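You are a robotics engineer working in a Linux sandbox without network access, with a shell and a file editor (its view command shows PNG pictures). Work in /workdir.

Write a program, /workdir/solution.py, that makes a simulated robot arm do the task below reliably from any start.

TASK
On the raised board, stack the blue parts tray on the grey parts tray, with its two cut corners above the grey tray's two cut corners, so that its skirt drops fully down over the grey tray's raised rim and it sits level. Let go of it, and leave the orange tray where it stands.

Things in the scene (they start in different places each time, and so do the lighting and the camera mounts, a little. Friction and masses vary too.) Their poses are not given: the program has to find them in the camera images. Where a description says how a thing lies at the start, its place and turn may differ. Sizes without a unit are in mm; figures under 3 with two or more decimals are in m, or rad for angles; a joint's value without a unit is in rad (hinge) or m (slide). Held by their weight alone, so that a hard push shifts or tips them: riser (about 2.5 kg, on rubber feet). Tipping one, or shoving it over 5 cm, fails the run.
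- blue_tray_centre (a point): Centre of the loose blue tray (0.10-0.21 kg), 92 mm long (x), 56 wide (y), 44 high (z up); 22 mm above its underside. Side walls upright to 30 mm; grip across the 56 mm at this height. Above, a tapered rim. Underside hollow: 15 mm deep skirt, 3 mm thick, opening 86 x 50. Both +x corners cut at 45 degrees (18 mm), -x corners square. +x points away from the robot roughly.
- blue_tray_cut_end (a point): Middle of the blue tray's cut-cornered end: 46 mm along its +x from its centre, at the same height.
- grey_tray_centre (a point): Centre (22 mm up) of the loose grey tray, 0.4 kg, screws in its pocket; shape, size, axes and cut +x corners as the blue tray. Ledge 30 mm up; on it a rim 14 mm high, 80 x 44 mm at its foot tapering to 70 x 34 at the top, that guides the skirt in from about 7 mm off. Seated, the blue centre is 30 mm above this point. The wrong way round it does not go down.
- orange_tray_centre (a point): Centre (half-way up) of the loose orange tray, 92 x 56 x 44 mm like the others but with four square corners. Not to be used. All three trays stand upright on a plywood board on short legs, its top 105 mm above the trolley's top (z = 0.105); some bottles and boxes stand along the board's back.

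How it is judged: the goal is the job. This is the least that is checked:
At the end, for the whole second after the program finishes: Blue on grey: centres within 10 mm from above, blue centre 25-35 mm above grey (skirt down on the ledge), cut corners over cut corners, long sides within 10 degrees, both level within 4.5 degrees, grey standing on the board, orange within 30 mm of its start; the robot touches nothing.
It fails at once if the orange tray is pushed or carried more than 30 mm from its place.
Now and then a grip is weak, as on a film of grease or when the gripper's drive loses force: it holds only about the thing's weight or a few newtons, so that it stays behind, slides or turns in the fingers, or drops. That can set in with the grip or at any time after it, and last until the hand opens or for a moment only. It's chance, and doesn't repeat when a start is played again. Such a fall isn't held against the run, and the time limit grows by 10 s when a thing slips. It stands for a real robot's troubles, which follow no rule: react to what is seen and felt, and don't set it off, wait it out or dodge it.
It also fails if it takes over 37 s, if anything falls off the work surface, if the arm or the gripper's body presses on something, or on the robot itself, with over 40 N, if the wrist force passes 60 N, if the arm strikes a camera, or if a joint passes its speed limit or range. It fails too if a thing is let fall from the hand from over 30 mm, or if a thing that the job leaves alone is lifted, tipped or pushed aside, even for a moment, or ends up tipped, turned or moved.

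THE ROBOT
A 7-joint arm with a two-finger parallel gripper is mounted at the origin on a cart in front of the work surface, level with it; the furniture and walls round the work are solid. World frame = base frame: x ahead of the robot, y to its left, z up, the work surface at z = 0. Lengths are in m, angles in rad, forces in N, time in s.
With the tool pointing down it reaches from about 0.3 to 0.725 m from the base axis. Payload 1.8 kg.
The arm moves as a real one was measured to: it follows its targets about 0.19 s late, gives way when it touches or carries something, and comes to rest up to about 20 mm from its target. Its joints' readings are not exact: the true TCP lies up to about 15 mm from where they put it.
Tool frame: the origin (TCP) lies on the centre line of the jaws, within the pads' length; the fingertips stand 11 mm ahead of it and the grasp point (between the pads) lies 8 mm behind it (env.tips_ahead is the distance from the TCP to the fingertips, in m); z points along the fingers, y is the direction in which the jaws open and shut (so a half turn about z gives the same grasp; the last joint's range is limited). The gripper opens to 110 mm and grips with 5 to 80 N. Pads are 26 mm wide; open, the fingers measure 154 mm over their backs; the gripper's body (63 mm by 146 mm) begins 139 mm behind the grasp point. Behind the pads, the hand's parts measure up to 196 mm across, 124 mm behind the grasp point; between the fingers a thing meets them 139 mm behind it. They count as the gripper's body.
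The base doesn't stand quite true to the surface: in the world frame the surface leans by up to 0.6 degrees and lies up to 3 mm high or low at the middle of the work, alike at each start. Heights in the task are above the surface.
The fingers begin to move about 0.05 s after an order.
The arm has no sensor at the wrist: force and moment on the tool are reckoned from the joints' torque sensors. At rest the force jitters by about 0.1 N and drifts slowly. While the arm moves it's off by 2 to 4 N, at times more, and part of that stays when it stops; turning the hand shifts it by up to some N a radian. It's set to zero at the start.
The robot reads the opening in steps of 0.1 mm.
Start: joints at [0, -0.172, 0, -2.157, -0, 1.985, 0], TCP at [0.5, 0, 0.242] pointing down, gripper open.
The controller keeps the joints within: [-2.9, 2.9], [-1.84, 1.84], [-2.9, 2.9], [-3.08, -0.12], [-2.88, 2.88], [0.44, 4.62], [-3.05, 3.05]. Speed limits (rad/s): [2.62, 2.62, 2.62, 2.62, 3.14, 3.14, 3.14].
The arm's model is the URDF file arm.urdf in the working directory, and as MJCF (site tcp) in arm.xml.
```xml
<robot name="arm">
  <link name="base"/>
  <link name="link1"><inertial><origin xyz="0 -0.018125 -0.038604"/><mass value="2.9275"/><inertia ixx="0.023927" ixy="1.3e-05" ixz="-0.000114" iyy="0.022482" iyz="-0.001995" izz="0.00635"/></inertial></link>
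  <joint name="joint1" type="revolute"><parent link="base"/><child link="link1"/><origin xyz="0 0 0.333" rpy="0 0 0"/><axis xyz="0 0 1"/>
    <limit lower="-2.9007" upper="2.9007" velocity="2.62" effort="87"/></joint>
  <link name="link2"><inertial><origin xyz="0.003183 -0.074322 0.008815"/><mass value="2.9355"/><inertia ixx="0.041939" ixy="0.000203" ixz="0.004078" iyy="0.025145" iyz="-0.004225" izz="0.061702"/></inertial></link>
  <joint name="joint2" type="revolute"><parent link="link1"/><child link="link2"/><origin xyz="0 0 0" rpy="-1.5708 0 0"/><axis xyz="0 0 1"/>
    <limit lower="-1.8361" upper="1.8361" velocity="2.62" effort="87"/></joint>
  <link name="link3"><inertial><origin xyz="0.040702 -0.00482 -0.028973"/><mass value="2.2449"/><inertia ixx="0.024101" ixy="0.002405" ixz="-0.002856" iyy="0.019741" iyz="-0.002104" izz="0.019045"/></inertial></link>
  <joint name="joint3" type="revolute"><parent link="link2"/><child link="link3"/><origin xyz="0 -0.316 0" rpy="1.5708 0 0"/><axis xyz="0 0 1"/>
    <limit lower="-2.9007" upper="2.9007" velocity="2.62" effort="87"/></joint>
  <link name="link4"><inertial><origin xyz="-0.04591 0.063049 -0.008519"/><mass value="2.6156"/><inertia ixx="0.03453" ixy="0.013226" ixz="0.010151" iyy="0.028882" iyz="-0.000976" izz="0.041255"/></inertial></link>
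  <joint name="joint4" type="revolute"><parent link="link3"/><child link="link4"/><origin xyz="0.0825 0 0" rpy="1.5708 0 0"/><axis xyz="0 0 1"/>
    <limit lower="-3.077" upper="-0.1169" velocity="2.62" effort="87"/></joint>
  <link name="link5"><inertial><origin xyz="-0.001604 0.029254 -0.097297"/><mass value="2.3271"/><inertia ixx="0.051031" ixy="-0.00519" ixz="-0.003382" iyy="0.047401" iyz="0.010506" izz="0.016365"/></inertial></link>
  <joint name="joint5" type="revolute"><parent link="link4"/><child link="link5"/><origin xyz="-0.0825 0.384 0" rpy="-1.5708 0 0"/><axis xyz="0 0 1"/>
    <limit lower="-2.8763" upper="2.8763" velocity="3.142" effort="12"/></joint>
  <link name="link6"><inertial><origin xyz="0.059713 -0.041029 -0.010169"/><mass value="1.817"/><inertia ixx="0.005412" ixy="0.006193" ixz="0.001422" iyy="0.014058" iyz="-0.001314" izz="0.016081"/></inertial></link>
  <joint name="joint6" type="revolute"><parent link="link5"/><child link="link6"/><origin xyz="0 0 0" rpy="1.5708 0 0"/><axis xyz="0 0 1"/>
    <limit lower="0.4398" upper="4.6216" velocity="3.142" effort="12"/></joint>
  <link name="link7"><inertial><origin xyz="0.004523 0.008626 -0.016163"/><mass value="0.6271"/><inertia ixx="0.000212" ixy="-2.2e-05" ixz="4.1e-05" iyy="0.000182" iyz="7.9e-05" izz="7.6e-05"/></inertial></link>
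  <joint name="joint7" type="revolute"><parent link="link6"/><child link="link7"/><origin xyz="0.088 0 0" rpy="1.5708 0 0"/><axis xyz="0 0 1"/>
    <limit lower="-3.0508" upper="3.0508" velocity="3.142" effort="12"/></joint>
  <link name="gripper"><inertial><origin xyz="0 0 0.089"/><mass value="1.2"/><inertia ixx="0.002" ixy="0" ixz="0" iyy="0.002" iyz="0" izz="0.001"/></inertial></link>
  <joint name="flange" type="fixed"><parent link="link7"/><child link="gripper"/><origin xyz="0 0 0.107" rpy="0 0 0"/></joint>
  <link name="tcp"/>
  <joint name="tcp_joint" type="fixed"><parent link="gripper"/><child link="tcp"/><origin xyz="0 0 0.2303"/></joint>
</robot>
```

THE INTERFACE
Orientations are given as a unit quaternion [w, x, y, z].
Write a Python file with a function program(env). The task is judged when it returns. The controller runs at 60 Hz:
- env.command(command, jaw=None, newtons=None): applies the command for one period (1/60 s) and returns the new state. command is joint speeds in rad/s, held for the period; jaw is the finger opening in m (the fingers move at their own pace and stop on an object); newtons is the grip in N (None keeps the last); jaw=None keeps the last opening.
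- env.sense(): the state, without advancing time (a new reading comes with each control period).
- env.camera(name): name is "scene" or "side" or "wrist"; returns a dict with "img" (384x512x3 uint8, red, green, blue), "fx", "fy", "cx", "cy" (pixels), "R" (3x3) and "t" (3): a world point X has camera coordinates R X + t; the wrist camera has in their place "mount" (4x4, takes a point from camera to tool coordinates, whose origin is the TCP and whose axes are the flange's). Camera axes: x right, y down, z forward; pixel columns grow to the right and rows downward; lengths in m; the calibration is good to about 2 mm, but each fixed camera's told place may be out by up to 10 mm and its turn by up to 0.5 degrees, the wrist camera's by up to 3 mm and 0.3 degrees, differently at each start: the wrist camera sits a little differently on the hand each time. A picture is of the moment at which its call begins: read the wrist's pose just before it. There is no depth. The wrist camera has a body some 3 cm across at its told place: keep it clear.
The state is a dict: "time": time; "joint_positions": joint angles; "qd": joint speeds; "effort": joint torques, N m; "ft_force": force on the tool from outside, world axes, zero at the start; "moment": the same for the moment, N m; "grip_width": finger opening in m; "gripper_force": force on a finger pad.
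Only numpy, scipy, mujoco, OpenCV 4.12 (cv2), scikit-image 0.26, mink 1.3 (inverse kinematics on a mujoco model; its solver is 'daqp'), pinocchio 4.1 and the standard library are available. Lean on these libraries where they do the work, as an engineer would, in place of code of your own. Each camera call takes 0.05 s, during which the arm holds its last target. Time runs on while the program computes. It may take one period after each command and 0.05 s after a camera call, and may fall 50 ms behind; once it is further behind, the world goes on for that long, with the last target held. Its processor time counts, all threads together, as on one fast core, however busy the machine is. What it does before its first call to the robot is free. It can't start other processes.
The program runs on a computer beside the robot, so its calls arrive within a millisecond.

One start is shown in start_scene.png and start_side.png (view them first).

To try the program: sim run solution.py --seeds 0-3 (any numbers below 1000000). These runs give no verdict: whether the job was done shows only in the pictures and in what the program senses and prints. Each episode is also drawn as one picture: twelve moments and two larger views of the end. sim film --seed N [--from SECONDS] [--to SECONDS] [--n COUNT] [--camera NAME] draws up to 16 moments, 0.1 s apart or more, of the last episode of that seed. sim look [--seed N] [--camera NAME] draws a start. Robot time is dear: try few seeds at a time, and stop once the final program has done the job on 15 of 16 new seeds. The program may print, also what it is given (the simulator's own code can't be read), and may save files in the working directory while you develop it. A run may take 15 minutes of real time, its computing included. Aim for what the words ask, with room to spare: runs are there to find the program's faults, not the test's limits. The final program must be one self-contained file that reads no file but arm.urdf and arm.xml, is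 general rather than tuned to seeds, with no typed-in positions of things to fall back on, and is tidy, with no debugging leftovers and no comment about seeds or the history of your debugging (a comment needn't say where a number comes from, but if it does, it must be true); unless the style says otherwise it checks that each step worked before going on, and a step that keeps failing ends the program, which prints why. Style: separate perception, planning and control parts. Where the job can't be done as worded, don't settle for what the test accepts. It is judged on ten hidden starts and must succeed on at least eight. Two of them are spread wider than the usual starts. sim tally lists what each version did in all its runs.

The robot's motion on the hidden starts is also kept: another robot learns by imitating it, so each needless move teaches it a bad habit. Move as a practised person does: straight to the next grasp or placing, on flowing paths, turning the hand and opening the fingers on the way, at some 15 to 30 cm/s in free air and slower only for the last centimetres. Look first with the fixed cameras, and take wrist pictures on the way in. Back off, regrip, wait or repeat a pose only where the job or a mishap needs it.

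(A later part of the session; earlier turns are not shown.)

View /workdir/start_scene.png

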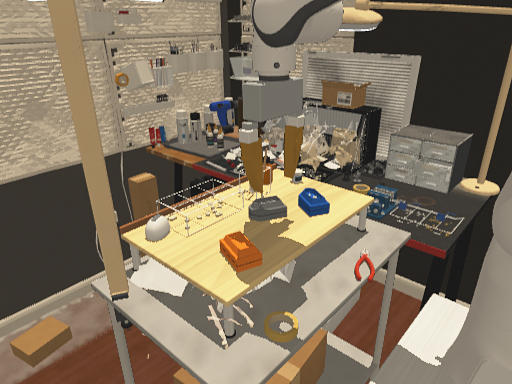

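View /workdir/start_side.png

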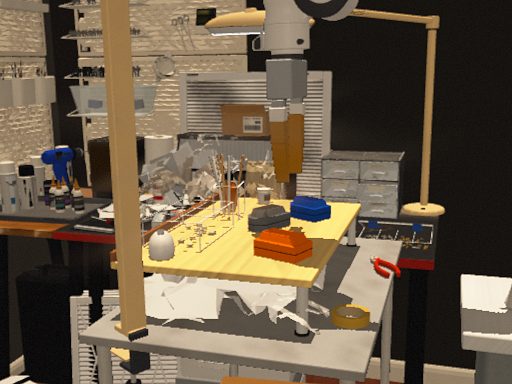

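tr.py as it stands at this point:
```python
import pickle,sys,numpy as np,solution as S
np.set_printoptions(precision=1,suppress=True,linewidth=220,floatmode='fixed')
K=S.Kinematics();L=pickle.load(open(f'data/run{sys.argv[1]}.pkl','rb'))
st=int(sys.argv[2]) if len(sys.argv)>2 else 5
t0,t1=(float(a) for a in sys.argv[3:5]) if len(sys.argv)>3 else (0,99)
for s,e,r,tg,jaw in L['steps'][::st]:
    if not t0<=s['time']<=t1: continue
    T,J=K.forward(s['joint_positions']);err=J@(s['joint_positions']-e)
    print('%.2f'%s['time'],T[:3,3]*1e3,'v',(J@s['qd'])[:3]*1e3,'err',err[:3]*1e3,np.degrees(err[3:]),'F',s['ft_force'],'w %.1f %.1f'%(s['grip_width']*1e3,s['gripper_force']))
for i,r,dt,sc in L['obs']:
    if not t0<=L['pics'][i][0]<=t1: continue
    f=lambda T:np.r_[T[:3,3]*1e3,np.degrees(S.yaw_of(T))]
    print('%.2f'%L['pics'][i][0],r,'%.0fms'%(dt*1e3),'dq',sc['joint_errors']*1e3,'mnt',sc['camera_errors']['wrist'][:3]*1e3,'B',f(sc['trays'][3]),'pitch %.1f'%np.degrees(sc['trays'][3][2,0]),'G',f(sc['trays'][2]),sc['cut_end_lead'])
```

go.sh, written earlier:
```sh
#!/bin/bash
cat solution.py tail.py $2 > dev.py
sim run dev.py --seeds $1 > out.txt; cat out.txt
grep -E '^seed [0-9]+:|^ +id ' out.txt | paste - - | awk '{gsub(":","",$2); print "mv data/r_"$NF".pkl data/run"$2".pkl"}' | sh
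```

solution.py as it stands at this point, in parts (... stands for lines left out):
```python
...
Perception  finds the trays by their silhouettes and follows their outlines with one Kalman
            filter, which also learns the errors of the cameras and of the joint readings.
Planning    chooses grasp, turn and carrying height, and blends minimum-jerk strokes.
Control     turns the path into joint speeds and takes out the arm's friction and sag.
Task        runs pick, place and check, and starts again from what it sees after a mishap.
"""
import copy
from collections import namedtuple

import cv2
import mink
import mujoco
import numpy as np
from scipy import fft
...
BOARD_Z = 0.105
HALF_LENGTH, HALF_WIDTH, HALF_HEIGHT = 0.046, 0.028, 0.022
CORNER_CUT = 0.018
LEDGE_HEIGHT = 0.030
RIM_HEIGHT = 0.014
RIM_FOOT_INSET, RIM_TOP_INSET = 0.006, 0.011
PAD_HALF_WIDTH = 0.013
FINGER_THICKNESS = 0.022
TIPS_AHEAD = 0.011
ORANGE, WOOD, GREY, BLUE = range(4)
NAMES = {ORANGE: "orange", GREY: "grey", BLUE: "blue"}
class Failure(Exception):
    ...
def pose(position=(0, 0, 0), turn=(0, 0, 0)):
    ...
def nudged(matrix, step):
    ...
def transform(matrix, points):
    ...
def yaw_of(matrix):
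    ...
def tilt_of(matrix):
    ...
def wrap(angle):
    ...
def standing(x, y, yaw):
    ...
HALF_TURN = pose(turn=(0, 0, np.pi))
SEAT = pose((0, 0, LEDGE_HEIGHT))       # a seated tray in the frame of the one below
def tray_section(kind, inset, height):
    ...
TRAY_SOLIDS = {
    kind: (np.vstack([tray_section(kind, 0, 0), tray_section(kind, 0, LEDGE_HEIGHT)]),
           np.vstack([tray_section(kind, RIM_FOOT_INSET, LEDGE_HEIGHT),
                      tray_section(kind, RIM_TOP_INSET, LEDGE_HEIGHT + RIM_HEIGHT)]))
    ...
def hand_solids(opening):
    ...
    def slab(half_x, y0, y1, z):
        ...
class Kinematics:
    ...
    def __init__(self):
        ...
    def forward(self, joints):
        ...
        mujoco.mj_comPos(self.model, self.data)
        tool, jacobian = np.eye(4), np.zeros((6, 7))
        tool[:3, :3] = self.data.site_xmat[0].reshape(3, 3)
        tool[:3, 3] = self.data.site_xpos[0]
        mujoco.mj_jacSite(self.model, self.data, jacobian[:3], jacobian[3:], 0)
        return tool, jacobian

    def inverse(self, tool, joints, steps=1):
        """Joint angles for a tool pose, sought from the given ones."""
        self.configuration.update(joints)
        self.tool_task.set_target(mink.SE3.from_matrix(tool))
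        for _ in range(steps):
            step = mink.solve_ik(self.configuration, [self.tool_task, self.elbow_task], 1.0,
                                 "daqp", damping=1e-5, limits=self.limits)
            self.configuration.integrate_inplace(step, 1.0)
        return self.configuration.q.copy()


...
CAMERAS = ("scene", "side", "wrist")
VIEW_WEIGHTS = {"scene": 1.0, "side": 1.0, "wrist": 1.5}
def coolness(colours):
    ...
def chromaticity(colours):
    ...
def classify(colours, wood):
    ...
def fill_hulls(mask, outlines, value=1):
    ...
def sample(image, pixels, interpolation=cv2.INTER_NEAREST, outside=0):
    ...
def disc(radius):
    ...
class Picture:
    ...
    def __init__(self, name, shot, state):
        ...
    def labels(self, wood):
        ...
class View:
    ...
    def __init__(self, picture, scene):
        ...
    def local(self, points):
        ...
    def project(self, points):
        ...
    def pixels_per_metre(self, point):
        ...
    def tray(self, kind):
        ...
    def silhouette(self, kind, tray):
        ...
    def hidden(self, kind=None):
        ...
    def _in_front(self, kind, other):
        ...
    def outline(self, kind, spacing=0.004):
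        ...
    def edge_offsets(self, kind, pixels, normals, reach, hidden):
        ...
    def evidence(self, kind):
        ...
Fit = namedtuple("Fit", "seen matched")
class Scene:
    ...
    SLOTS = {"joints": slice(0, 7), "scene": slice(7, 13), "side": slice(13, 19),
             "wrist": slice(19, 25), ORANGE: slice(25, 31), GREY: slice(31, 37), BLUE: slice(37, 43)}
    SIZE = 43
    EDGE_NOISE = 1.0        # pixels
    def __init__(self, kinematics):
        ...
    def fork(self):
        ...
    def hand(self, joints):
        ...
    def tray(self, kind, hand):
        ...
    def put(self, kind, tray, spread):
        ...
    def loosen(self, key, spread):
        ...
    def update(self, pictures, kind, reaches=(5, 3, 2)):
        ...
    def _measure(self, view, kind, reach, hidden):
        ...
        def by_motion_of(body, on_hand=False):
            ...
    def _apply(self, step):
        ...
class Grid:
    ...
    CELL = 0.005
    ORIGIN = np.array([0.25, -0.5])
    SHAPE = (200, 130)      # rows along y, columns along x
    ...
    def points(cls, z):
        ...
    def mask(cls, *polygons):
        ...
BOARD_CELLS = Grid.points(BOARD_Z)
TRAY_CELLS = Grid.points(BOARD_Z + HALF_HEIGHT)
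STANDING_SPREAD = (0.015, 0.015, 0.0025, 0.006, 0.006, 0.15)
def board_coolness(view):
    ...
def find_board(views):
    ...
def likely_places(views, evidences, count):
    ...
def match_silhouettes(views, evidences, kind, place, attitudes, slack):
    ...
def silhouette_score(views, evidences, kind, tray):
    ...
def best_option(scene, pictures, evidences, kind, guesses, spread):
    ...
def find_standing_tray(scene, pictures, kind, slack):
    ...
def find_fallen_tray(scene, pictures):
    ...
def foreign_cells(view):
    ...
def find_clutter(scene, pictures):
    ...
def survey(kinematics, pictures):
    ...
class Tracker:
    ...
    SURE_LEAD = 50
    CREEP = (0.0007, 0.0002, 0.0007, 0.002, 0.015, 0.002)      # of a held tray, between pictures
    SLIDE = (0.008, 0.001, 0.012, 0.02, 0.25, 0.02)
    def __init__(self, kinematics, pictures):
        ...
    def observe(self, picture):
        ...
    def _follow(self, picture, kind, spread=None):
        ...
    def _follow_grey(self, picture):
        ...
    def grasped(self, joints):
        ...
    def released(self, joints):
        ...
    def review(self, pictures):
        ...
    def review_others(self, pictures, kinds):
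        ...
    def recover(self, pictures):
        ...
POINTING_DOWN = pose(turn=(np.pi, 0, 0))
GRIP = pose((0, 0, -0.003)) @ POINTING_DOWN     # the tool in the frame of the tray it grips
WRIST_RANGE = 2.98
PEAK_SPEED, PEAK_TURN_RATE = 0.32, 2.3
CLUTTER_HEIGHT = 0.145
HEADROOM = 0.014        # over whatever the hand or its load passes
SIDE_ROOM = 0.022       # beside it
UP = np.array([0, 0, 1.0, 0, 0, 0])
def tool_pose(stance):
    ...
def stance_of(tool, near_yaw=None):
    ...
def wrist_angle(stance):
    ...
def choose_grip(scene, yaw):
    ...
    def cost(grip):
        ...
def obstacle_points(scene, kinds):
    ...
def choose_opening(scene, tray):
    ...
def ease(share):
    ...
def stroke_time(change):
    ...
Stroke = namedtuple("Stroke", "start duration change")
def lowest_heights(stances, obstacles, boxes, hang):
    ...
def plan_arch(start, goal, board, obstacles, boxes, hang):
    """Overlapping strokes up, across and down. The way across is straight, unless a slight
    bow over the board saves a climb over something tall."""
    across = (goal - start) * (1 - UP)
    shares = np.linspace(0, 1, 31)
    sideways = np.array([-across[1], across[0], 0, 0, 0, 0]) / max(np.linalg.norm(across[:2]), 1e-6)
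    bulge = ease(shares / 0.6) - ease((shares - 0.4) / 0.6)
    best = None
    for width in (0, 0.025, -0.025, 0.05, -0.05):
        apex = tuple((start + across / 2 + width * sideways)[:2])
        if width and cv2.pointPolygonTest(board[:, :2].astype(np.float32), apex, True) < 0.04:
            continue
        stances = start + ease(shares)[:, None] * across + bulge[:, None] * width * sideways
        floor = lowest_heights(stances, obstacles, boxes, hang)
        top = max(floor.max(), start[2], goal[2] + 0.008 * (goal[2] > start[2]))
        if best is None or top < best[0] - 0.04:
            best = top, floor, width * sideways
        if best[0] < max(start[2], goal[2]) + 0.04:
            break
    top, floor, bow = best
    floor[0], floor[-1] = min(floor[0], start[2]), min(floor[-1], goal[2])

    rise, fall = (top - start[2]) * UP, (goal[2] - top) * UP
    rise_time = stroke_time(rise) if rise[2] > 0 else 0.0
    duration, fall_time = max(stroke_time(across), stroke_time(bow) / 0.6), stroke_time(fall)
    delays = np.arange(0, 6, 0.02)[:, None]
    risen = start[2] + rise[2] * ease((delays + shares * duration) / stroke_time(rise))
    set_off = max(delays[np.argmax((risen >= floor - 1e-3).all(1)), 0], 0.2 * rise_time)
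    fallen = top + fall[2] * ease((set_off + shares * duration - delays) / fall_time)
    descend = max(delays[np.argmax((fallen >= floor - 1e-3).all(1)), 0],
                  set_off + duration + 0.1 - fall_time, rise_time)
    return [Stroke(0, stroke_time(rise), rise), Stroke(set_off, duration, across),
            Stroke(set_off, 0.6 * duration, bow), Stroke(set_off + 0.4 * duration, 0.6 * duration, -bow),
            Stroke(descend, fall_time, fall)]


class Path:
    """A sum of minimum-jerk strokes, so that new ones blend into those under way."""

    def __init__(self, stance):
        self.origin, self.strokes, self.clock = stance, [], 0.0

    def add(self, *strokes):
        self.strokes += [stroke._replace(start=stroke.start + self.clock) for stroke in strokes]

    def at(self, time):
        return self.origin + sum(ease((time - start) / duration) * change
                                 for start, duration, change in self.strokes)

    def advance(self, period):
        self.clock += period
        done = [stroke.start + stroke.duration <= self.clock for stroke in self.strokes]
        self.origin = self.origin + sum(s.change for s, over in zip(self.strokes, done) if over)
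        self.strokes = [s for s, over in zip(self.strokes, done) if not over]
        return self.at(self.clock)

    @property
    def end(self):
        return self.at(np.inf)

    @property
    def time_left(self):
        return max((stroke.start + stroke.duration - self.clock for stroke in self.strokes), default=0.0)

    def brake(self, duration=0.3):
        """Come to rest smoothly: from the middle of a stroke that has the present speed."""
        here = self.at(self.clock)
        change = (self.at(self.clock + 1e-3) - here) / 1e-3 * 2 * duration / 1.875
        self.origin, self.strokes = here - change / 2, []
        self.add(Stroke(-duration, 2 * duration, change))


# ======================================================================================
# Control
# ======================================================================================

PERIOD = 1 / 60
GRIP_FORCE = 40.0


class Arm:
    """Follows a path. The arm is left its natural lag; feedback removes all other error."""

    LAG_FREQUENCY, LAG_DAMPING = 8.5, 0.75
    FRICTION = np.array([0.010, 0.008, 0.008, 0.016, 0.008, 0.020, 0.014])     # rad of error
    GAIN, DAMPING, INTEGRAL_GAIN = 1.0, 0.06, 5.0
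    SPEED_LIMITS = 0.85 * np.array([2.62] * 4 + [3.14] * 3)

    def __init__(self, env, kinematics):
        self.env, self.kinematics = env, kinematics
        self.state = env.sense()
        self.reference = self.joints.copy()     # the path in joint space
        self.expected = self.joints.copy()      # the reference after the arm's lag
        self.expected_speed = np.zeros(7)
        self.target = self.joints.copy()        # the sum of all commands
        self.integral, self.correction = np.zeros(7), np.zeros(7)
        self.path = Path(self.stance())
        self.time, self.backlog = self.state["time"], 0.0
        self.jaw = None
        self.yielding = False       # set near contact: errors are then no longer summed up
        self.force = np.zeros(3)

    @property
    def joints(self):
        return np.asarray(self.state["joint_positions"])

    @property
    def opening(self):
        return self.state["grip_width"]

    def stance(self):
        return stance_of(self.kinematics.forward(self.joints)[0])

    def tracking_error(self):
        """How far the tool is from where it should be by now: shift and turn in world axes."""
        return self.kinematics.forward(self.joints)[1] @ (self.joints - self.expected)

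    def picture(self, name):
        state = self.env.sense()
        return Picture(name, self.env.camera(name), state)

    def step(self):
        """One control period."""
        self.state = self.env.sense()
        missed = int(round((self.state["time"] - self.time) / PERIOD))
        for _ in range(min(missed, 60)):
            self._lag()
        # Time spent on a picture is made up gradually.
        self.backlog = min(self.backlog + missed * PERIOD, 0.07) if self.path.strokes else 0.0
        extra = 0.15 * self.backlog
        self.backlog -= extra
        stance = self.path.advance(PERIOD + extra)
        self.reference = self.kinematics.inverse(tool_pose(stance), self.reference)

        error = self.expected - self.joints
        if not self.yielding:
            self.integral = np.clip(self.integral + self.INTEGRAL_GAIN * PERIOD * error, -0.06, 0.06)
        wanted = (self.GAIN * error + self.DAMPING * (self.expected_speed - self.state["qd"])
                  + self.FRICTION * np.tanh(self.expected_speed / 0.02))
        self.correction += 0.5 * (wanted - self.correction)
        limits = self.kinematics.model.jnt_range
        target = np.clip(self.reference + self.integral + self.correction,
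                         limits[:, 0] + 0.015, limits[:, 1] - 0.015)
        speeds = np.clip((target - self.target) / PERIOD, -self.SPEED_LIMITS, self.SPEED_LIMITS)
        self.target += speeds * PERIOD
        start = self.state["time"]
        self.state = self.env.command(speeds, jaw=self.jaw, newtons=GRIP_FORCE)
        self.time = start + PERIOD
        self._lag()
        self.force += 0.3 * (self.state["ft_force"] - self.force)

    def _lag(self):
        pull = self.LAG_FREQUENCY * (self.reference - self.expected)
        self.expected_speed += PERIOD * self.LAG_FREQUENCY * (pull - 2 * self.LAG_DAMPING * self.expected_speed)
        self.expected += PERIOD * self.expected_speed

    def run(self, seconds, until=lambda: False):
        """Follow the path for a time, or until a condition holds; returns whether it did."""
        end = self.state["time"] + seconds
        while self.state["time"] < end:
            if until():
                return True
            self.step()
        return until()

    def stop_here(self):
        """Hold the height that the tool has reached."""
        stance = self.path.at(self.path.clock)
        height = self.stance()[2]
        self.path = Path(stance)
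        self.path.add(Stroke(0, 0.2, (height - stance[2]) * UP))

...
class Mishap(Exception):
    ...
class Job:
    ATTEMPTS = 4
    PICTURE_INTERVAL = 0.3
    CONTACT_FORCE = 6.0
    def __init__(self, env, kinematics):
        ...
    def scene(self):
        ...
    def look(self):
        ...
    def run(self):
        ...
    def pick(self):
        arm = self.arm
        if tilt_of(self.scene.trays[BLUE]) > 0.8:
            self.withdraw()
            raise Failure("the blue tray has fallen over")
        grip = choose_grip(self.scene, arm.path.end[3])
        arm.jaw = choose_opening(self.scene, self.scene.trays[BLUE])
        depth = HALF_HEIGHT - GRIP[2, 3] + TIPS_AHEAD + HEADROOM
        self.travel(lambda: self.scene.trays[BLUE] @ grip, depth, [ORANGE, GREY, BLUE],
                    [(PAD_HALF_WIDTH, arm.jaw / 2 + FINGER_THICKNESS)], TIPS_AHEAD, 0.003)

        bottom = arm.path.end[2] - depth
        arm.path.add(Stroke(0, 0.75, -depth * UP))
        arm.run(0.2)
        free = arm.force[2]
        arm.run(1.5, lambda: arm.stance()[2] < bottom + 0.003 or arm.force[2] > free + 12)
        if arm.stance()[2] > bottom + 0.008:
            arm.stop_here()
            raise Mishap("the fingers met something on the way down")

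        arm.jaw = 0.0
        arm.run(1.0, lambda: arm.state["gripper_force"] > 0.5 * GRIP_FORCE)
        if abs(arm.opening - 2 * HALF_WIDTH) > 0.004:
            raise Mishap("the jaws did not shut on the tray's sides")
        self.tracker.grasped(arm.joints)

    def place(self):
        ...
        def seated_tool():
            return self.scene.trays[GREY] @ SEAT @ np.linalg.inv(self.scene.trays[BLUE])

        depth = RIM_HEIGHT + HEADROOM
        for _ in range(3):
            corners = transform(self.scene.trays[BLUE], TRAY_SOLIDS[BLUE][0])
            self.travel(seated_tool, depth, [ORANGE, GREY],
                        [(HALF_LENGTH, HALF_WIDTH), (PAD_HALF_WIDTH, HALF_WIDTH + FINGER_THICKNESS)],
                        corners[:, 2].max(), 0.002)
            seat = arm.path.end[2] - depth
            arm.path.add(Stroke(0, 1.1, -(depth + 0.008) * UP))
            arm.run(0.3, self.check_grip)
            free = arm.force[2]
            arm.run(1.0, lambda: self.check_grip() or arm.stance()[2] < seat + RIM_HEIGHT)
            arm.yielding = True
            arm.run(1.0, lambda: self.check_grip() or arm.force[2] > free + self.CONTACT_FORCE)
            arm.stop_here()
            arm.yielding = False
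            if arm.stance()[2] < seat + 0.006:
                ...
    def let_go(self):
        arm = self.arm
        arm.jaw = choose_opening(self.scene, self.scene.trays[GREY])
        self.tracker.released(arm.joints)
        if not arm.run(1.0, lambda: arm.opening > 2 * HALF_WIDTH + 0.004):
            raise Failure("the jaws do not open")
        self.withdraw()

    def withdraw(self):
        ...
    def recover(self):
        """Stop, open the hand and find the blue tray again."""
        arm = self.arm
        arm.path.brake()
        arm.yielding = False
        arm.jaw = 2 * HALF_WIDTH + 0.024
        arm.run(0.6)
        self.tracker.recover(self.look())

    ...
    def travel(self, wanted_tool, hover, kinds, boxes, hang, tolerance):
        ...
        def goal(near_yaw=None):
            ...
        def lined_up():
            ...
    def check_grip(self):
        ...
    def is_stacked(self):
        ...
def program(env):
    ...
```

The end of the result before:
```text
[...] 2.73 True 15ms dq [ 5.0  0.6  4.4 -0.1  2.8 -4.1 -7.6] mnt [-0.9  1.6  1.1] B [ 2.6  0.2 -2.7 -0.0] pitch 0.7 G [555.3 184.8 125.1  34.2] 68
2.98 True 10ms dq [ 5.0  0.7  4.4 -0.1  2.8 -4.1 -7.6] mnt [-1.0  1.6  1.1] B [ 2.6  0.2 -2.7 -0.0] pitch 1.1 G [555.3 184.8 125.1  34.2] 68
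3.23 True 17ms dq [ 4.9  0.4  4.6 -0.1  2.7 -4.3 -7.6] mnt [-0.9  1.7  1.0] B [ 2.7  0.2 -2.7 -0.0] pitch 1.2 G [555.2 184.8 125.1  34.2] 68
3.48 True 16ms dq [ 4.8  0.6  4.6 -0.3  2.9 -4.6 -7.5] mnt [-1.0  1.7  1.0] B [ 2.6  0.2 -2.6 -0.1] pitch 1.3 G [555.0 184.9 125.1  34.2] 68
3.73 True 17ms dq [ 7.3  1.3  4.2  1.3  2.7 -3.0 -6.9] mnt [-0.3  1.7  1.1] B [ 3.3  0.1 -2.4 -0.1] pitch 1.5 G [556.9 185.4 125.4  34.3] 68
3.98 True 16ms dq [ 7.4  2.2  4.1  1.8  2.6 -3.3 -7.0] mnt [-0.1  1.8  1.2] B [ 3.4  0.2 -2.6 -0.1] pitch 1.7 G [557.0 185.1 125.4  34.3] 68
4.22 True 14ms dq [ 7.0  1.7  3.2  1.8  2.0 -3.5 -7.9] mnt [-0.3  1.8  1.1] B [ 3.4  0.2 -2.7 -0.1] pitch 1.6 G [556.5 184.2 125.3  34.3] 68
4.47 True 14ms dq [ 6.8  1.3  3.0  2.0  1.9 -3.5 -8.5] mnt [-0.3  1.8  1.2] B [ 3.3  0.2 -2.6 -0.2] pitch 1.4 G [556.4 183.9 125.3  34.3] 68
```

```bash
cd /workdir; cat > plant.py <<'E'
import os;os.environ['OPENBLAS_NUM_THREADS']='1'
import pickle,numpy as np,mujoco
from collections import deque
class Plant:
    N=4
    def __init__(s,x,q0,load=0):
        s.m=mujoco.MjModel.from_xml_path('arm.xml');s.m.opt.timestep=1/60/s.N;s.m.opt.gravity[:]=0;s.m.opt.integrator=3;s.m.jnt_limited[:]=0
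        s.d=mujoco.MjData(s.m);s.d.qpos[:]=q0;p=np.exp(x[:34])
        s.dl,s.tau,kx,kr,dx,dr=p[:6];s.kq=p[6:13];s.m.dof_damping[:]=p[13:20];s.m.dof_frictionloss[:]=p[20:27];s.m.dof_armature[:]+=p[27:34];s.b=x[34:41]
        s.m.dof_solref[:]=(.01,1);s.m.dof_solimp[:,:2]=.99
        s.kx=np.r_[[kx]*3,[kr]*3];s.dx=np.r_[[dx]*3,[dr]*3];s.f=np.array(q0);s.h=deque([np.array(q0)]*60,60);s.J=np.zeros((6,7));s.load=load
        mujoco.mj_forward(s.m,s.d)
    def step(s,T):
        m,d=s.m,s.d;dt=m.opt.timestep;k=min(s.dl/dt,57);i=int(k);w=k-i;a=1-np.exp(-dt/s.tau)
        mujoco.mj_jacSite(m,d,s.J[:3],s.J[3:],0);K=(s.J.T*s.kx)@s.J+np.diag(s.kq);D=(s.J.T*s.dx)@s.J;b=s.b-s.J[2]*s.load
        for _ in range(s.N):
            s.h.appendleft(T);s.f=s.f+a*((1-w)*s.h[i]+w*s.h[i+1]-s.f)
            d.qfrc_applied[:]=K@(s.f-d.qpos)-D@d.qvel+b;mujoco.mj_step(m,d)
        return d.qpos.copy()
def seq(t,T,Q):
    n=np.round((t-t[0])*60).astype(int);idx=np.searchsorted(n,np.arange(n[-1]+1),'right')-1
    return T[idx],n,Q
def load():
    out=[]
    log,_=pickle.load(open('data/probe1.pkl','rb'))
    out.append(seq(np.array([s['time'] for s,_,_ in log]),np.array([q for _,q,_ in log]),np.array([s['joint_positions'] for s,_,_ in log]))+(None,))
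    for r in (1,2):
        L=pickle.load(open(f'data/run{r}.pkl','rb'))['steps']
        t=np.array([s[0]['time'] for s in L]);out.append(seq(t,np.array([s[3] for s in L]),np.array([s[0]['joint_positions'] for s in L]))+(np.array([s[0]['gripper_force']>30 for s in L]),))
    return out
def res(x,data=[]):
    if not data: data+=load()
    r=[]
    for T,n,Q,h in data:
        P=Plant(x,Q[0]);held=np.zeros(len(T)) if h is None else np.interp(np.arange(len(T)),n,h)
        S=[]
        for t,hh in zip(T,held): P.load=1.5*hh;S.append(P.step(t))
        r.append((np.array(S)[n]-Q)[::2])
    return np.vstack(r)*1e3
x0=np.r_[np.log([.02,.05,400,8,20,1,40,30,50,25,35,25,10,4,6,5,5,3,2,1,.8,.8,.8,.8,.4,.5,.2]+[.05]*7),[0]*7]
def f(x): return np.r_[res(x).ravel(),(x-x0)*8]
if __name__=='__main__':
    from multiprocessing import Pool
    from scipy.optimize import least_squares
    np.set_printoptions(precision=3,suppress=True,linewidth=200)
    pool=Pool(4)
    def jac(x):
        r=pool.map(f,[x]+[x+.02*e for e in np.eye(len(x))]);return (np.array(r[1:])-r[0]).T/.02
    r=least_squares(f,x0,jac,loss='soft_l1',f_scale=3,max_nfev=30);x=r.x;np.save('x.npy',x);p=np.exp(x)
    print(p[:6],p[6:13],p[13:20],p[20:27],p[27:34],x[34:],res(x).std(0),sep='\n')
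E
time python plant.py
```

```text
[  0.056   0.021 315.733   5.465  27.762   0.806]
[ 41.162  54.539  62.731  31.192 114.299  42.023   5.985]
[ 6.248  9.884  8.394  6.104 10.499  4.412  0.728]
[1.117 1.445 0.883 1.155 2.476 1.188 0.251]
[0.021 0.205 0.049 0.152 0.05  0.12  0.008]
[ 0.526  1.227 -0.667 -0.783  0.093 -0.037 -0.008]
[1.391 2.179 1.415 2.444 1.318 2.982 3.72 ]
WARNING: Nan, Inf or huge value in QACC at DOF 0. The simulation is unstable. Time = 0.2375.

WARNING: Nan, Inf or huge value in QACC at DOF 0. The simulation is unstable. Time = 0.2375.

WARNING: Nan, Inf or huge value in QACC at DOF 0. The simulation is unstable. Time = 0.2375.


real	1m4.338s
user	3m23.621s
sys	0m0.878s
```

```bash
cd /workdir; python - <<'E'
s=open('solution.py').read()
a=s.index('class Arm:');b=s.index('    @property\n    def joints')
s=s[:a]+'''class Arm:
    """Follows a path with an arm that hangs on its joint targets by soft, damped springs.

    A model of those springs, fitted to recorded motion, gives the targets; gentle feedback
    takes out what the model misses.
    """

    JOINT_STIFFNESS = np.array([41, 55, 63, 31, 100, 42, 6.0])
    JOINT_DAMPING = np.array([6.2, 9.9, 8.4, 6.1, 10.0, 4.4, 0.73])
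    TOOL_STIFFNESS = np.repeat([316, 5.5], 3)
    TOOL_DAMPING = np.repeat([28, 0.8], 3)
    FRICTION = np.array([1.1, 1.45, 0.9, 1.15, 1.5, 1.2, 0.25])
    MOTOR_INERTIA = np.diag([0.02, 0.2, 0.05, 0.15, 0.05, 0.12, 0.01])
    DELAY = 4               # control periods
    SMOOTHING = 11.0        # rad/s, of the critically damped filter on the path
    GAIN, DAMPING, INTEGRAL_GAIN = 0.3, 0.08, 2.5
    FRICTION_SPEED = 0.02
    SPEED_LIMITS = 0.85 * np.array([2.62] * 4 + [3.14] * 3)

    def __init__(self, env, kinematics):
        self.env, self.kinematics = env, kinematics
        self.state = env.sense()
        self.reference = self.joints.copy()     # the path in joint space
        self.smooth = deque([(self.joints.copy(), np.zeros(7))] * (self.DELAY + 1), self.DELAY + 1)
        self.target = self.joints.copy()        # the sum of all commands
        self.integral, self.correction = np.zeros(7), np.zeros(7)
        self.path = Path(self.stance())
        self.time, self.backlog = self.state["time"], 0.0
        self.jaw = None
        self.load = 0.0             # weight in the hand
        self.yielding = False       # set near contact: errors are then no longer summed up
        self.force = np.zeros(3)

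    @property
    def expected(self):
        """Where the joints should be by now."""
        return self.smooth[0][0]

'''+s[b:]
a=s.index('    def step(self):');b=s.index('    def run(self, seconds')
s=s[:a]+'''    def step(self):
        """One control period."""
        self.state = self.env.sense()
        missed = int(round((self.state["time"] - self.time) / PERIOD))
        for _ in range(min(missed, 60)):
            self._smooth_reference()
        # Time spent on a picture is made up gradually.
        self.backlog = min(self.backlog + missed * PERIOD, 0.07) if self.path.strokes else 0.0
        extra = 0.1 * self.backlog
        self.backlog -= extra
        stance = self.path.advance(PERIOD + extra)
        self.reference = self.kinematics.inverse(tool_pose(stance), self.reference)

        error = self.expected - self.joints
        if not self.yielding:
            self.integral = np.clip(self.integral + self.INTEGRAL_GAIN * PERIOD * error, -0.06, 0.06)
        feedback = self.GAIN * error + self.DAMPING * (self.smooth[0][1] - self.state["qd"])
        wanted = self._feedforward(*self._smooth_reference()) - self.reference + feedback
        self.correction += 0.5 * (wanted - self.correction)
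        limits = self.kinematics.model.jnt_range
        target = np.clip(self.reference + self.integral + self.correction,
                         limits[:, 0] + 0.015, limits[:, 1] - 0.015)
        speeds = np.clip((target - self.target) / PERIOD, -self.SPEED_LIMITS, self.SPEED_LIMITS)
        self.target += speeds * PERIOD
        self.time = self.state["time"] + PERIOD
        self.state = self.env.command(speeds, jaw=self.jaw, newtons=GRIP_FORCE)
        self.force += 0.3 * (self.state["ft_force"] - self.force)

    def _smooth_reference(self):
        """Advance the filtered reference; returns its angles, speeds and accelerations."""
        angles, speeds = self.smooth[-1]
        accelerations = self.SMOOTHING * (self.SMOOTHING * (self.reference - angles) - 2 * speeds)
        new_speeds = speeds + PERIOD * accelerations
        self.smooth.append((angles + PERIOD * new_speeds, new_speeds))
        return angles, speeds, accelerations

    def _feedforward(self, angles, speeds, accelerations):
        """The joint targets at which the springs pull the arm through a motion."""
        jacobian = self.kinematics.forward(angles)[1]
        stiffness = np.diag(self.JOINT_STIFFNESS) + (jacobian.T * self.TOOL_STIFFNESS) @ jacobian
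        damping = np.diag(self.JOINT_DAMPING) + (jacobian.T * self.TOOL_DAMPING) @ jacobian
        torques = ((self.kinematics.inertia(angles) + self.MOTOR_INERTIA) @ accelerations + damping @ speeds
                   + self.FRICTION * np.tanh(speeds / self.FRICTION_SPEED) + jacobian[2] * self.load)
        return angles + np.linalg.solve(stiffness, torques)

'''+s[b:]
s=s.replace('''    def inverse(self, tool''','''    def inertia(self, joints):
        self.data.qpos[:] = joints
        mujoco.mj_fwdPosition(self.model, self.data)
        matrix = np.zeros((7, 7))
        for row, unit in zip(matrix, np.eye(7)):
            mujoco.mj_mulM(self.model, self.data, row, unit)
        return matrix

    def inverse(self, tool''').replace("import namedtuple","import deque, namedtuple")
s=s.replace("        self.tracker.grasped(arm.joints)\n","        self.tracker.grasped(arm.joints)\n        arm.load = TRAY_WEIGHT\n").replace("        self.tracker.released(arm.joints)\n","        self.tracker.released(arm.joints)\n        arm.load = 0.0\n").replace("        arm.yielding = False\n        arm.jaw = 2","        arm.yielding, arm.load = False, 0.0\n        arm.jaw = 2").replace("GRIP_FORCE = 40.0\n","GRIP_FORCE = 40.0\nTRAY_WEIGHT = 1.5\n")
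open('solution.py','w').write(s)
E
cat > tune.py <<'E'
from plant import *
import solution as S,itertools,sys
x=np.load('x.npy')
class Env:
    def __init__(s,x): s.q=np.array([0,-.1691,0,-2.1565,0,1.9852,0]);s.P=Plant(x,s.q);s.T=s.q.copy();s.t=0;s.r=np.random.default_rng(0)
    def sense(s): return dict(time=s.t,joint_positions=s.P.d.qpos.copy(),qd=s.P.d.qvel+s.r.normal(0,.0015,7),ft_force=np.zeros(3),grip_width=.1)
    def command(s,v,**k): s.T=s.T+v/60;s.P.step(s.T);s.t+=1/60;return s.sense()
def trial(par):
    for k,v in par.items(): setattr(S.Arm,k,v)
    out=[];K=S.Kinematics()
    for seed in range(6):
        r=np.random.default_rng(seed);e=Env(x+np.r_[r.normal(0,.1,34),r.normal(0,.2,7)]);a=S.Arm(e,K);E=[];crit=[];V=[]
        def go(T,pics):
            end=e.t+T;n=0
            while e.t<end:
                t0=a.target.copy();a.step();E.append(a.tracking_error()[:3]);n+=1;V.append((a.target-t0)*60)
                if pics and n%15==0 and end-e.t>.2:
                    for _ in range(3): e.command(np.zeros(7))
        for k,dz in ((0,.05),(1,.028)):
            g=np.array([r.uniform(.45,.6),r.uniform(0,.2)*(-1)**(k+seed),.175+.007*k,r.uniform(-.7,.7)*(1+2*k),0,0])
            a.path.add(*S.plan_arch(a.path.end,g,np.array([[0,-1,0],[1,-1,0],[1,1,0],[0,1,0.]]),np.zeros((0,3)),[(.01,.01)],0));go(a.path.time_left-.1,1)
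            a.path.add(S.Stroke(0,.8,-dz*S.UP));go(.45,0);n=len(E);go(.6,0);crit+=E[n:]
            if k==0: e.P.load=r.uniform(1,2.1);a.load=1.5
        E=np.array(E);crit=np.array(crit)
        out.append([np.abs(E[:,:2]).max(),np.abs(E[:,2]).max(),np.linalg.norm(crit[:,:2],axis=1).max(),np.abs(crit[:,2]).max(),np.abs(np.diff(V,axis=0))[:,:6].mean()])
    return np.mean(out,0)*1e3
if __name__=='__main__':
    from multiprocessing import Pool
    np.set_printoptions(precision=1,suppress=True)
    ps=[dict(GAIN=g,DAMPING=d,INTEGRAL_GAIN=i,DELAY=dl,FRICTION_SPEED=f,SMOOTHING=11.) for g,d,i,dl,f in itertools.product((0,.3,.6),(.0,.06,.12),(1.5,3),(3,4),(.01,.03))]
    R=Pool(4).map(trial,ps)
    for p,r in sorted(zip(ps,R),key=lambda a:a[1]@[.2,.3,1,.7,0])[:16]: print(list(p.values()),r)
E
time python tune.py
```

```text
[0.6, 0.06, 3, 4, 0.01, 11.0] [ 3.3  4.   1.3  1.6 20.4]
[0.6, 0.12, 1.5, 4, 0.01, 11.0] [ 3.7  4.1  1.3  1.4 24.6]
[0.6, 0.12, 3, 4, 0.01, 11.0] [ 3.2  3.8  1.6  1.4 24.5]
[0.6, 0.06, 1.5, 4, 0.01, 11.0] [ 3.7  4.3  1.1  1.7 20.4]
[0.6, 0.12, 3, 4, 0.03, 11.0] [ 3.8  3.9  1.5  1.6 21.2]
[0.6, 0.06, 3, 4, 0.03, 11.0] [ 4.   4.3  1.4  1.7 16.5]
[0.6, 0.12, 1.5, 4, 0.03, 11.0] [ 4.   4.3  1.5  1.6 21.4]
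[0.3, 0.12, 1.5, 4, 0.01, 11.0] [ 4.   4.3  1.6  1.5 24.1]
[0.6, 0.06, 1.5, 4, 0.03, 11.0] [ 4.   4.6  1.4  1.8 16.5]
[0.3, 0.06, 1.5, 4, 0.01, 11.0] [ 4.   4.7  1.6  1.6 20.3]
[0.3, 0.12, 3, 4, 0.01, 11.0] [ 3.3  4.   2.   1.5 24. ]
[0.3, 0.12, 1.5, 4, 0.03, 11.0] [ 4.4  4.4  1.7  1.7 20.7]
[0.3, 0.06, 3, 4, 0.01, 11.0] [ 3.3  4.2  1.9  1.8 20.3]
[0.3, 0.06, 1.5, 4, 0.03, 11.0] [ 4.3  4.9  1.6  1.7 16.3]
[0.3, 0.12, 3, 4, 0.03, 11.0] [ 3.9  4.1  1.9  1.8 20.5]
[0.3, 0.06, 3, 4, 0.03, 11.0] [ 4.   4.5  1.9  1.9 16.3]

real	0m38.604s
user	2m15.902s
sys	0m0.317s
```

```bash
cd /workdir; sed -i 's/GAIN, DAMPING, INTEGRAL_GAIN = 0.3, 0.08, 2.5/GAIN, DAMPING, INTEGRAL_GAIN = 0.5, 0.06, 2.5/; s/if abs(arm.opening - 2 \* HALF_WIDTH) > 0.004:/if abs(arm.opening - 2 * HALF_WIDTH) > 0.005:/' solution.py; ./go.sh 3-6; python tr.py 5 6
```

```text
seed 3: ran (6.88 s, 0.17 s of it while the program computed)
  peaks (forces smoothed over 0.04 s; joint_speed as a share of its limit): {'wrist_N': 8.11, 'joint_speed': 0.23}
  printed:
      [__init__ 0.00] rel [ 129.9 -221.   -27.5   -0.1    0.    -1. ] F [0. 0. 0.] err [0. 0. 0.] w 110.4
      [travel 1.18] rel [ 130.  -221.3  -27.7   -0.1   -0.1   -1. ] F [-0.3 -1.2 -1.1] err [-1.2 -0.3 -3.7] w 80.0
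      [pick 2.22] rel [ 130.  -221.6  -27.7   -0.1   -0.1   -1. ] F [-0.8 -2.1 -0.8] err [-0.  -0.5 -0.4] w 54.2
      [travel 3.63] rel [ 27.7 -46.4  35.1  -0.    0.2  -0.4] F [-0.3 -1.3 -3.9] err [-0.9  0.4 -1.1] w 53.9
      [place 4.55] rel [-1.5  0.2  1.4  0.1  0.2  0. ] F [-2.5 -2.2  5. ] err [-0.9  1.5  0.3] w 53.9
      [is_stacked 5.37] rel [-0.2  0.5 -0.   0.2  0.1 -0.6] F [ 0.1 -1.3 -1.4] err [0.1 0.7 1. ] w 80.0
    the blue tray sits on the grey tray
    id dca250
seed 4: ran (8.49 s, 0.12 s of it while the program computed)
  peaks (forces smoothed over 0.04 s; joint_speed as a share of its limit): {'wrist_N': 7.45, 'joint_speed': 0.56}
  printed:
      [__init__ 0.00] rel [-115.4   91.5  -30.6    0.3    0.2   67.2] F [0. 0. 0.] err [0. 0. 0.] w 110.4
      [travel 0.88] rel [-115.3   92.   -30.4    0.5    0.2   67.1] F [ 0.8 -0.3  1.6] err [-2.3 -0.8 -3. ] w 80.0
      [pick 1.88] rel [-114.9   91.8  -30.4    0.4    0.1   67.1] F [0.9 1.1 0.9] err [ 0.5 -0.5 -0.2] w 54.3
      [travel 5.31] rel [ 0.3 -2.2 28.4 -0.3 -0.5 -0. ] F [ 1.8  3.6 -0.8] err [-1.8 -0.7  0.3] w 53.9
      [place 6.21] rel [ 0.3  3.1  1.5 -0.  -0.1  0.3] F [-0.1  2.8  6.1] err [ 3.   0.4 -0.8] w 53.9
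      [is_stacked 7.04] rel [-0.3  2.5  0.2  0.5  0.1  0.4] F [0.9 3.2 0.4] err [0.9 0.4 1.1] w 80.0
    the blue tray sits on the grey tray
    id 4301c8
seed 5: ran (7.42 s, 0.12 s of it while the program computed)
  peaks (forces smoothed over 0.04 s; joint_speed as a share of its limit): {'wrist_N': 6.53, 'joint_speed': 0.66}
  printed:
      [__init__ 0.00] rel [  44.8 -193.7  -31.4   -0.1    0.   170.5] F [0. 0. 0.] err [0. 0. 0.] w 110.4
      [travel 0.76] rel [  45.  -193.5  -31.4   -0.1   -0.   170.9] F [1.4 1.  1.3] err [ 1.5 -2.5 -0.8] w 80.0
      [pick 1.76] rel [  45.1 -193.1  -31.4   -0.1   -0.1  170.7] F [ 0.8 -0.8  1.1] err [-0.2 -0.5 -1. ] w 54.3
      [travel 4.08] rel [  2.1 -16.4  36.1  -0.5  -0.   11.3] F [ 2.2 -2.6 -1.9] err [0.8 1.8 0.1] w 53.9
      [place 5.14] rel [-1.9 -1.6  0.8 -0.3  0.3 -0.6] F [-0.1 -1.6  5.8] err [1.9 0.9 5.7] w 53.9
      [is_stacked 5.97] rel [-2.4  0.7 -0.9 -0.3 -0.1 -0.2] F [ 2.  -3.2  0.1] err [0.5 0.5 0.8] w 80.0
    the blue tray sits on the grey tray
    id b97d22
seed 6: ran (6.32 s, 0.21 s of it while the program computed)
  peaks (forces smoothed over 0.04 s; joint_speed as a share of its limit): {'wrist_N': 8.73, 'joint_speed': 0.67}
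  printed:
      [__init__ 0.00] rel [182.5 134.3 -30.7  -0.   -0.1 -63.1] F [0. 0. 0.] err [0. 0. 0.] w 110.4
      [travel 0.68] rel [182.3 134.6 -30.8   0.   -0.1 -63. ] F [-0.6 -1.3  1.5] err [ 1.6  1.3 -0.9] w 70.1
      [pick 1.67] rel [181.4 134.1 -30.8  -0.1  -0.  -63. ] F [-0.3 -0.4  1.2] err [-0.1 -1.  -0.9] w 53.9
      [travel 2.90] rel [ 54.6  38.2  33.7   0.8   0.4 -18.5] F [-1.8  0.9 -0.5] err [-0.   1.8 -2.1] w 53.9
      [place 3.98] rel [-0.4 -0.3  1.6 -0.2  0.1  0.4] F [-4.9  2.2  6.4] err [-0.  -0.6  6. ] w 53.9
      [is_stacked 4.80] rel [-1.1 -0.8  0.5  0.   0.5 -0.2] F [-3.4 -0.5  0.3] err [0.3 0.3 0.3] w 80.0
    the blue tray sits on the grey tray
    id f842d9
seed 3 drawn, picture: /workdir/pics/film_27_3.png
seed 4 drawn, picture: /workdir/pics/film_27_4.png
seed 5 drawn, picture: /workdir/pics/film_27_5.png
seed 6 drawn, picture: /workdir/pics/film_27_6.png
4 run
0.29 [499.9  -0.0 240.9] v [0.6 0.2 0.4] err [ 0.0 -0.0  0.0] [-0.0 -0.0 -0.0] F [-0.0 -0.1 -0.1] w 110.4 0.0
0.44 [500.0   0.0 241.0] v [-0.3 -0.1  0.1] err [0.1 0.0 0.0] [-0.0 -0.0  0.0] F [0.0 0.1 0.3] w 85.7 0.0
0.54 [499.8  -1.1 240.8] v [ -6.3 -32.7  -5.0] err [ 0.6  0.8 -0.1] [0.0 0.0 0.3] F [ 0.6  2.3 -0.4] w 80.7 0.0
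0.69 [495.5 -15.6 238.5] v [ -42.3 -137.9  -24.7] err [ 1.3 -1.1 -1.1] [-0.0  0.1  0.3] F [1.4 1.3 1.2] w 80.0 0.0
0.79 [490.6 -31.0 233.7] v [ -60.5 -168.5  -80.2] err [ 1.6 -2.6 -0.4] [-0.0 -0.1  0.3] F [ 1.1 -0.0  1.1] w 80.0 0.0
0.89 [483.4 -48.3 221.6] v [ -78.4 -167.5 -161.3] err [ 1.1 -2.1  0.7] [-0.0 -0.1  0.3] F [ 0.3 -0.9  1.6] w 80.0 0.0
0.99 [476.1 -62.3 203.3] v [ -67.6 -104.6 -195.1] err [-0.5 -1.2  0.2] [-0.1  0.0  0.1] F [ 1.2 -0.9  2.1] w 80.0 0.0
1.09 [471.2 -69.8 184.1] v [ -28.8  -50.4 -181.5] err [-1.8 -0.1 -1.4] [-0.1  0.2 -0.1] F [ 0.2 -1.3  0.8] w 80.0 0.0
1.19 [469.6 -73.9 167.7] v [  -7.3  -33.4 -148.6] err [-1.4  0.2 -2.3] [-0.1  0.3 -0.2] F [ 0.9 -0.0  1.0] w 80.0 0.0
1.29 [468.9 -76.8 154.0] v [  -7.3  -24.9 -129.3] err [-1.0 -0.7 -2.2] [-0.1  0.2 -0.2] F [ 1.5 -0.2  0.8] w 80.0 0.0
1.39 [468.5 -78.5 142.1] v [  -2.9   -9.4 -107.8] err [-1.0 -1.5 -1.9] [-0.1  0.2 -0.1] F [ 1.2 -1.4  0.6] w 80.0 0.0
1.49 [468.3 -78.7 132.9] v [ -0.5   0.1 -74.3] err [-0.8 -1.3 -1.8] [-0.2  0.1 -0.0] F [ 0.6 -0.9  0.6] w 80.0 0.0
1.59 [468.1 -78.7 127.2] v [ -0.5  -0.5 -37.9] err [-0.7 -1.1 -1.8] [-0.2  0.1  0.0] F [ 1.4 -0.8  2.0] w 80.0 0.0
1.69 [468.1 -78.7 124.7] v [  0.6   1.1 -13.3] err [-0.6 -1.0 -1.5] [-0.2  0.1  0.1] F [ 1.8 -0.6  0.7] w 75.2 0.0
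1.79 [468.4 -78.2 124.2] v [-1.3  0.8 -1.3] err [-0.2 -0.5 -0.7] [-0.1 -0.0  0.1] F [ 0.0 -0.7  1.2] w 53.9 40.0
1.89 [468.4 -78.2 124.2] v [ 0.3  0.2 -0.2] err [-0.2 -0.5 -0.1] [-0.1 -0.0  0.1] F [ 0.2 -0.7  1.8] w 53.9 40.0
1.99 [468.7 -78.2 124.5] v [7.9 1.8 9.8] err [ 0.0 -0.4 -0.9] [-0.1 -0.0  0.1] F [ 0.8 -0.8 -2.7] w 53.9 40.0
2.14 [470.1 -78.2 133.4] v [ 17.3  -2.2 103.5] err [ 1.4 -0.3 -1.6] [-0.1 -0.1  0.2] F [ 1.4 -0.4 -4.5] w 53.9 40.0
2.24 [470.7 -78.1 145.9] v [ -0.8  -3.0 151.0] err [ 1.9  0.2 -0.6] [-0.1 -0.2  0.2] F [ 0.5  0.1 -3.9] w 53.9 40.0
2.39 [470.2 -80.7 169.9] v [  1.3 -25.3 143.2] err [ 1.1 -0.6  0.9] [-0.1 -0.3  0.1] F [ 1.5 -1.0 -2.0] w 53.9 40.0
2.49 [469.4 -83.3 181.4] v [-14.7 -29.1  83.4] err [ 0.3 -1.1  1.9] [-0.0 -0.3  0.2] F [ 2.1 -0.4 -1.1] w 53.9 40.0
2.64 [468.1 -89.5 188.4] v [ -5.8 -44.6  19.4] err [-0.8 -0.8  1.2] [ 0.0 -0.1  0.5] F [ 3.0 -0.1 -3.2] w 53.9 40.0
2.74 [467.0 -95.0 189.9] v [-11.8 -68.5   9.8] err [-1.8  0.0  0.7] [ 0.0 -0.0  0.5] F [ 1.7  1.2 -1.6] w 53.9 40.0
2.89 [ 467.4 -108.6  190.4] v [ 12.0 -94.9  -3.3] err [-1.0  0.4 -0.1] [0.1 0.1 0.9] F [ 3.0 -0.7 -1.7] w 53.9 40.0
2.99 [ 468.0 -119.0  189.8] v [  -1.2 -116.3   -6.8] err [-0.2  0.8 -1.1] [0.2 0.2 0.8] F [ 2.6  0.8 -1.9] w 53.9 40.0
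3.14 [ 467.4 -138.8  189.4] v [  -5.9 -126.5   -0.6] err [-0.5  1.2 -1.9] [0.2 0.2 0.9] F [ 2.9 -1.7 -2.5] w 53.9 40.0
3.24 [ 466.9 -152.2  189.7] v [  -3.1 -147.0    3.3] err [-0.8  1.5 -1.7] [0.2 0.2 1.4] F [ 2.1 -1.0 -1.3] w 53.9 40.0
3.39 [ 466.6 -175.8  190.4] v [   0.8 -143.9    3.2] err [-0.8  0.7 -1.0] [0.1 0.1 1.3] F [ 3.3 -3.6 -1.8] w 53.9 40.0
3.49 [ 466.6 -190.0  190.6] v [  -0.4 -144.6    1.9] err [-0.4  0.5 -0.8] [0.1 0.1 1.1] F [ 2.6 -1.4 -3.2] w 53.9 40.0
3.64 [ 466.2 -211.4  190.8] v [  -4.2 -121.5   -0.2] err [ 0.1  0.4 -0.6] [0.0 0.0 0.6] F [ 2.6 -3.0 -2.4] w 53.9 40.0
3.74 [ 465.7 -223.0  190.9] v [  -6.2 -115.1    1.3] err [ 0.2  0.8 -0.5] [ 0.1  0.1 -0.2] F [ 2.3 -2.6 -2.0] w 53.9 40.0
3.89 [ 465.0 -238.8  191.4] v [ -0.9 -88.2   3.8] err [ 0.3  1.6 -0.2] [ 0.2  0.1 -0.4] F [ 2.0 -2.2 -2.6] w 53.9 40.0
3.99 [ 464.8 -247.2  191.6] v [ -2.4 -78.8   2.4] err [ 0.7  1.7 -0.0] [ 0.2  0.0 -0.8] F [ 1.6 -2.8 -2.3] w 53.9 40.0
4.14 [ 464.3 -257.4  192.0] v [ -1.4 -52.9   2.0] err [0.8 1.5 0.1] [ 0.3 -0.0 -0.9] F [ 1.9 -3.9 -3.1] w 53.9 40.0
4.24 [ 464.2 -262.1  192.1] v [ -2.3 -39.4  -1.2] err [1.0 1.2 0.2] [ 0.3 -0.1 -1.1] F [ 2.2 -3.0 -1.6] w 53.9 40.0
4.34 [ 463.5 -265.1  191.2] v [-16.3 -17.6 -22.2] err [0.4 1.2 0.4] [ 0.3 -0.1 -1.2] F [ 2.4 -2.8  0.7] w 53.9 40.0
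4.44 [ 462.7 -266.6  187.7] v [  4.9 -15.9 -51.8] err [-0.3  1.4  0.9] [ 0.4  0.1 -1.1] F [ 1.2 -2.6 -0.2] w 53.9 40.0
4.54 [ 463.4 -267.6  181.5] v [  3.2   0.3 -69.9] err [0.4 1.2 0.3] [ 0.3 -0.1 -0.9] F [ 1.5 -4.4 -0.7] w 53.9 40.0
4.64 [ 463.0 -267.3  174.6] v [ -5.1   4.9 -64.3] err [-0.0  1.8 -0.6] [ 0.3 -0.0 -0.7] F [ 1.3 -3.8 -0.8] w 53.9 40.0
4.74 [ 462.9 -267.3  168.6] v [  4.3  -2.0 -56.8] err [-0.1  2.0 -0.7] [ 0.3 -0.0 -0.6] F [ 2.0 -3.5 -1.0] w 53.9 40.0
4.84 [ 463.3 -267.6  163.1] v [  1.4  -1.0 -53.7] err [ 0.3  1.8 -0.2] [ 0.3 -0.1 -0.5] F [ 1.3 -3.1 -0.8] w 53.9 40.0
4.94 [ 463.3 -267.6  158.1] v [  5.0  -3.7 -38.6] err [ 0.4  1.8 -0.0] [ 0.3 -0.1 -0.5] F [-0.1 -3.0  3.5] w 53.9 40.0
5.04 [ 464.4 -268.2  157.2] v [12.5 -8.9 -0.1] err [1.4 1.2 3.3] [ 0.2 -0.3 -0.5] F [ 1.5 -1.6  2.5] w 53.9 40.0
5.14 [ 464.9 -268.5  156.7] v [-0.1 -0.3 -2.0] err [1.9 0.9 5.7] [ 0.1 -0.4 -0.5] F [-0.8 -1.5  7.6] w 53.9 40.0
5.24 [ 464.9 -268.6  156.4] v [  0.4   2.4 -21.1] err [1.9 0.9 6.9] [ 0.1 -0.5 -0.5] F [ 2.0 -3.7  2.9] w 63.0 0.0
5.34 [ 463.8 -267.9  153.3] v [ -9.9   4.2 -20.6] err [0.8 1.5 3.3] [ 0.2 -0.3 -0.5] F [ 2.1 -3.8 -1.2] w 77.9 0.0
5.44 [ 464.2 -268.1  153.8] v [10.3 -7.2 22.2] err [1.2 1.3 0.5] [ 0.2 -0.3 -0.5] F [ 1.7 -4.1 -1.0] w 79.8 0.0
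5.54 [ 464.7 -268.7  158.0] v [ 0.7 -3.1 66.4] err [ 1.7  0.8 -1.5] [ 0.1 -0.3 -0.4] F [ 1.9 -4.1 -1.9] w 80.0 0.0
5.64 [ 464.9 -269.1  167.8] v [  4.7  -2.9 130.7] err [ 1.8  0.5 -2.7] [ 0.1 -0.2 -0.4] F [ 1.6 -3.6 -1.6] w 80.0 0.0
5.74 [ 465.0 -269.3  183.1] v [ -0.6  -1.0 171.1] err [ 1.8  0.3 -2.4] [ 0.1 -0.2 -0.4] F [ 1.3 -3.3 -1.3] w 80.0 0.0
5.84 [ 464.6 -269.2  199.7] v [ -6.3   2.2 152.4] err [ 1.2  0.5 -0.9] [ 0.1 -0.1 -0.3] F [ 1.7 -3.7  0.4] w 80.0 0.0
5.94 [ 463.9 -269.1  212.1] v [-5.9  2.2 90.3] err [0.7 0.5 0.6] [ 0.0 -0.1 -0.3] F [ 1.4 -2.5 -0.1] w 80.0 0.0
0.34 True 47ms dq [  7.3  -0.5   6.5  -0.6  -4.7  -2.1 -13.8] mnt [-0.4  1.4 -0.5] B [468.5 -72.2 126.5 -22.8] pitch -0.0 G [ 466.9 -271.0  128.0  166.4] 30
0.61 True 37ms dq [  7.2  -0.3   6.4  -0.6  -4.5  -2.2 -13.9] mnt [-0.3  1.4 -0.5] B [468.3 -72.3 126.5 -22.7] pitch -0.0 G [ 466.7 -270.9  128.0  166.4] 48
2.06 True 37ms dq [  6.4  -0.9   5.8  -0.1  -4.4  -2.8 -14.8] mnt [ 0.7 -1.1 -0.0] B [-1.0  0.2 -3.0  0.1] pitch 0.3 G [ 468.0 -268.0  128.0  166.5] 52
2.31 True 16ms dq [  6.6  -0.9   5.6  -0.1  -4.1  -2.9 -14.4] mnt [ 0.7 -1.2  0.2] B [-1.1  0.2 -3.1  0.1] pitch 0.4 G [ 467.7 -267.4  128.3  166.3] 52
2.56 True 19ms dq [  6.4  -0.5   5.3  -0.6  -3.6  -3.5 -14.3] mnt [ 0.8 -1.1  0.2] B [-1.2  0.2 -3.2  0.1] pitch 0.3 G [ 467.2 -266.9  128.5  166.5] 52
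2.81 True 18ms dq [  6.6  -1.0   5.4  -0.2  -5.0  -3.2 -14.1] mnt [ 1.0 -1.1  0.1] B [-0.9  0.2 -2.9  0.1] pitch 0.0 G [ 468.0 -267.6  128.4  166.4] 52
3.06 True 13ms dq [  6.6  -0.5   5.9   0.6  -5.1  -2.4 -13.4] mnt [ 0.4 -1.3  0.2] B [-1.5 -0.2 -2.9  0.2] pitch 0.0 G [ 468.1 -266.8  128.6  166.4] 52
3.31 True 20ms dq [  6.3   0.2   6.1   1.6  -4.9  -2.0 -12.6] mnt [ 0.2 -1.4  0.3] B [-1.9 -0.3 -2.9  0.2] pitch 0.2 G [ 468.2 -266.3  128.7  166.5] 52
3.56 True 14ms dq [  6.0   1.8   6.1   2.8  -4.4  -2.0 -11.4] mnt [-0.2 -1.6  0.4] B [-2.2 -0.4 -2.8  0.3] pitch 0.5 G [ 468.3 -265.8  128.9  166.6] 52
3.81 True 21ms dq [ 6.5  1.9  7.0  2.7 -3.7 -2.1 -9.6] mnt [-0.1 -1.6  0.4] B [-2.0 -0.3 -2.8  0.3] pitch 0.5 G [ 468.1 -265.0  128.9  166.6] 52
4.06 True 14ms dq [ 6.7  1.7  7.5  2.3 -3.3 -2.4 -8.9] mnt [-0.0 -1.6  0.3] B [-1.8 -0.3 -3.0  0.3] pitch 0.4 G [ 467.9 -264.6  128.8  166.6] 52
```

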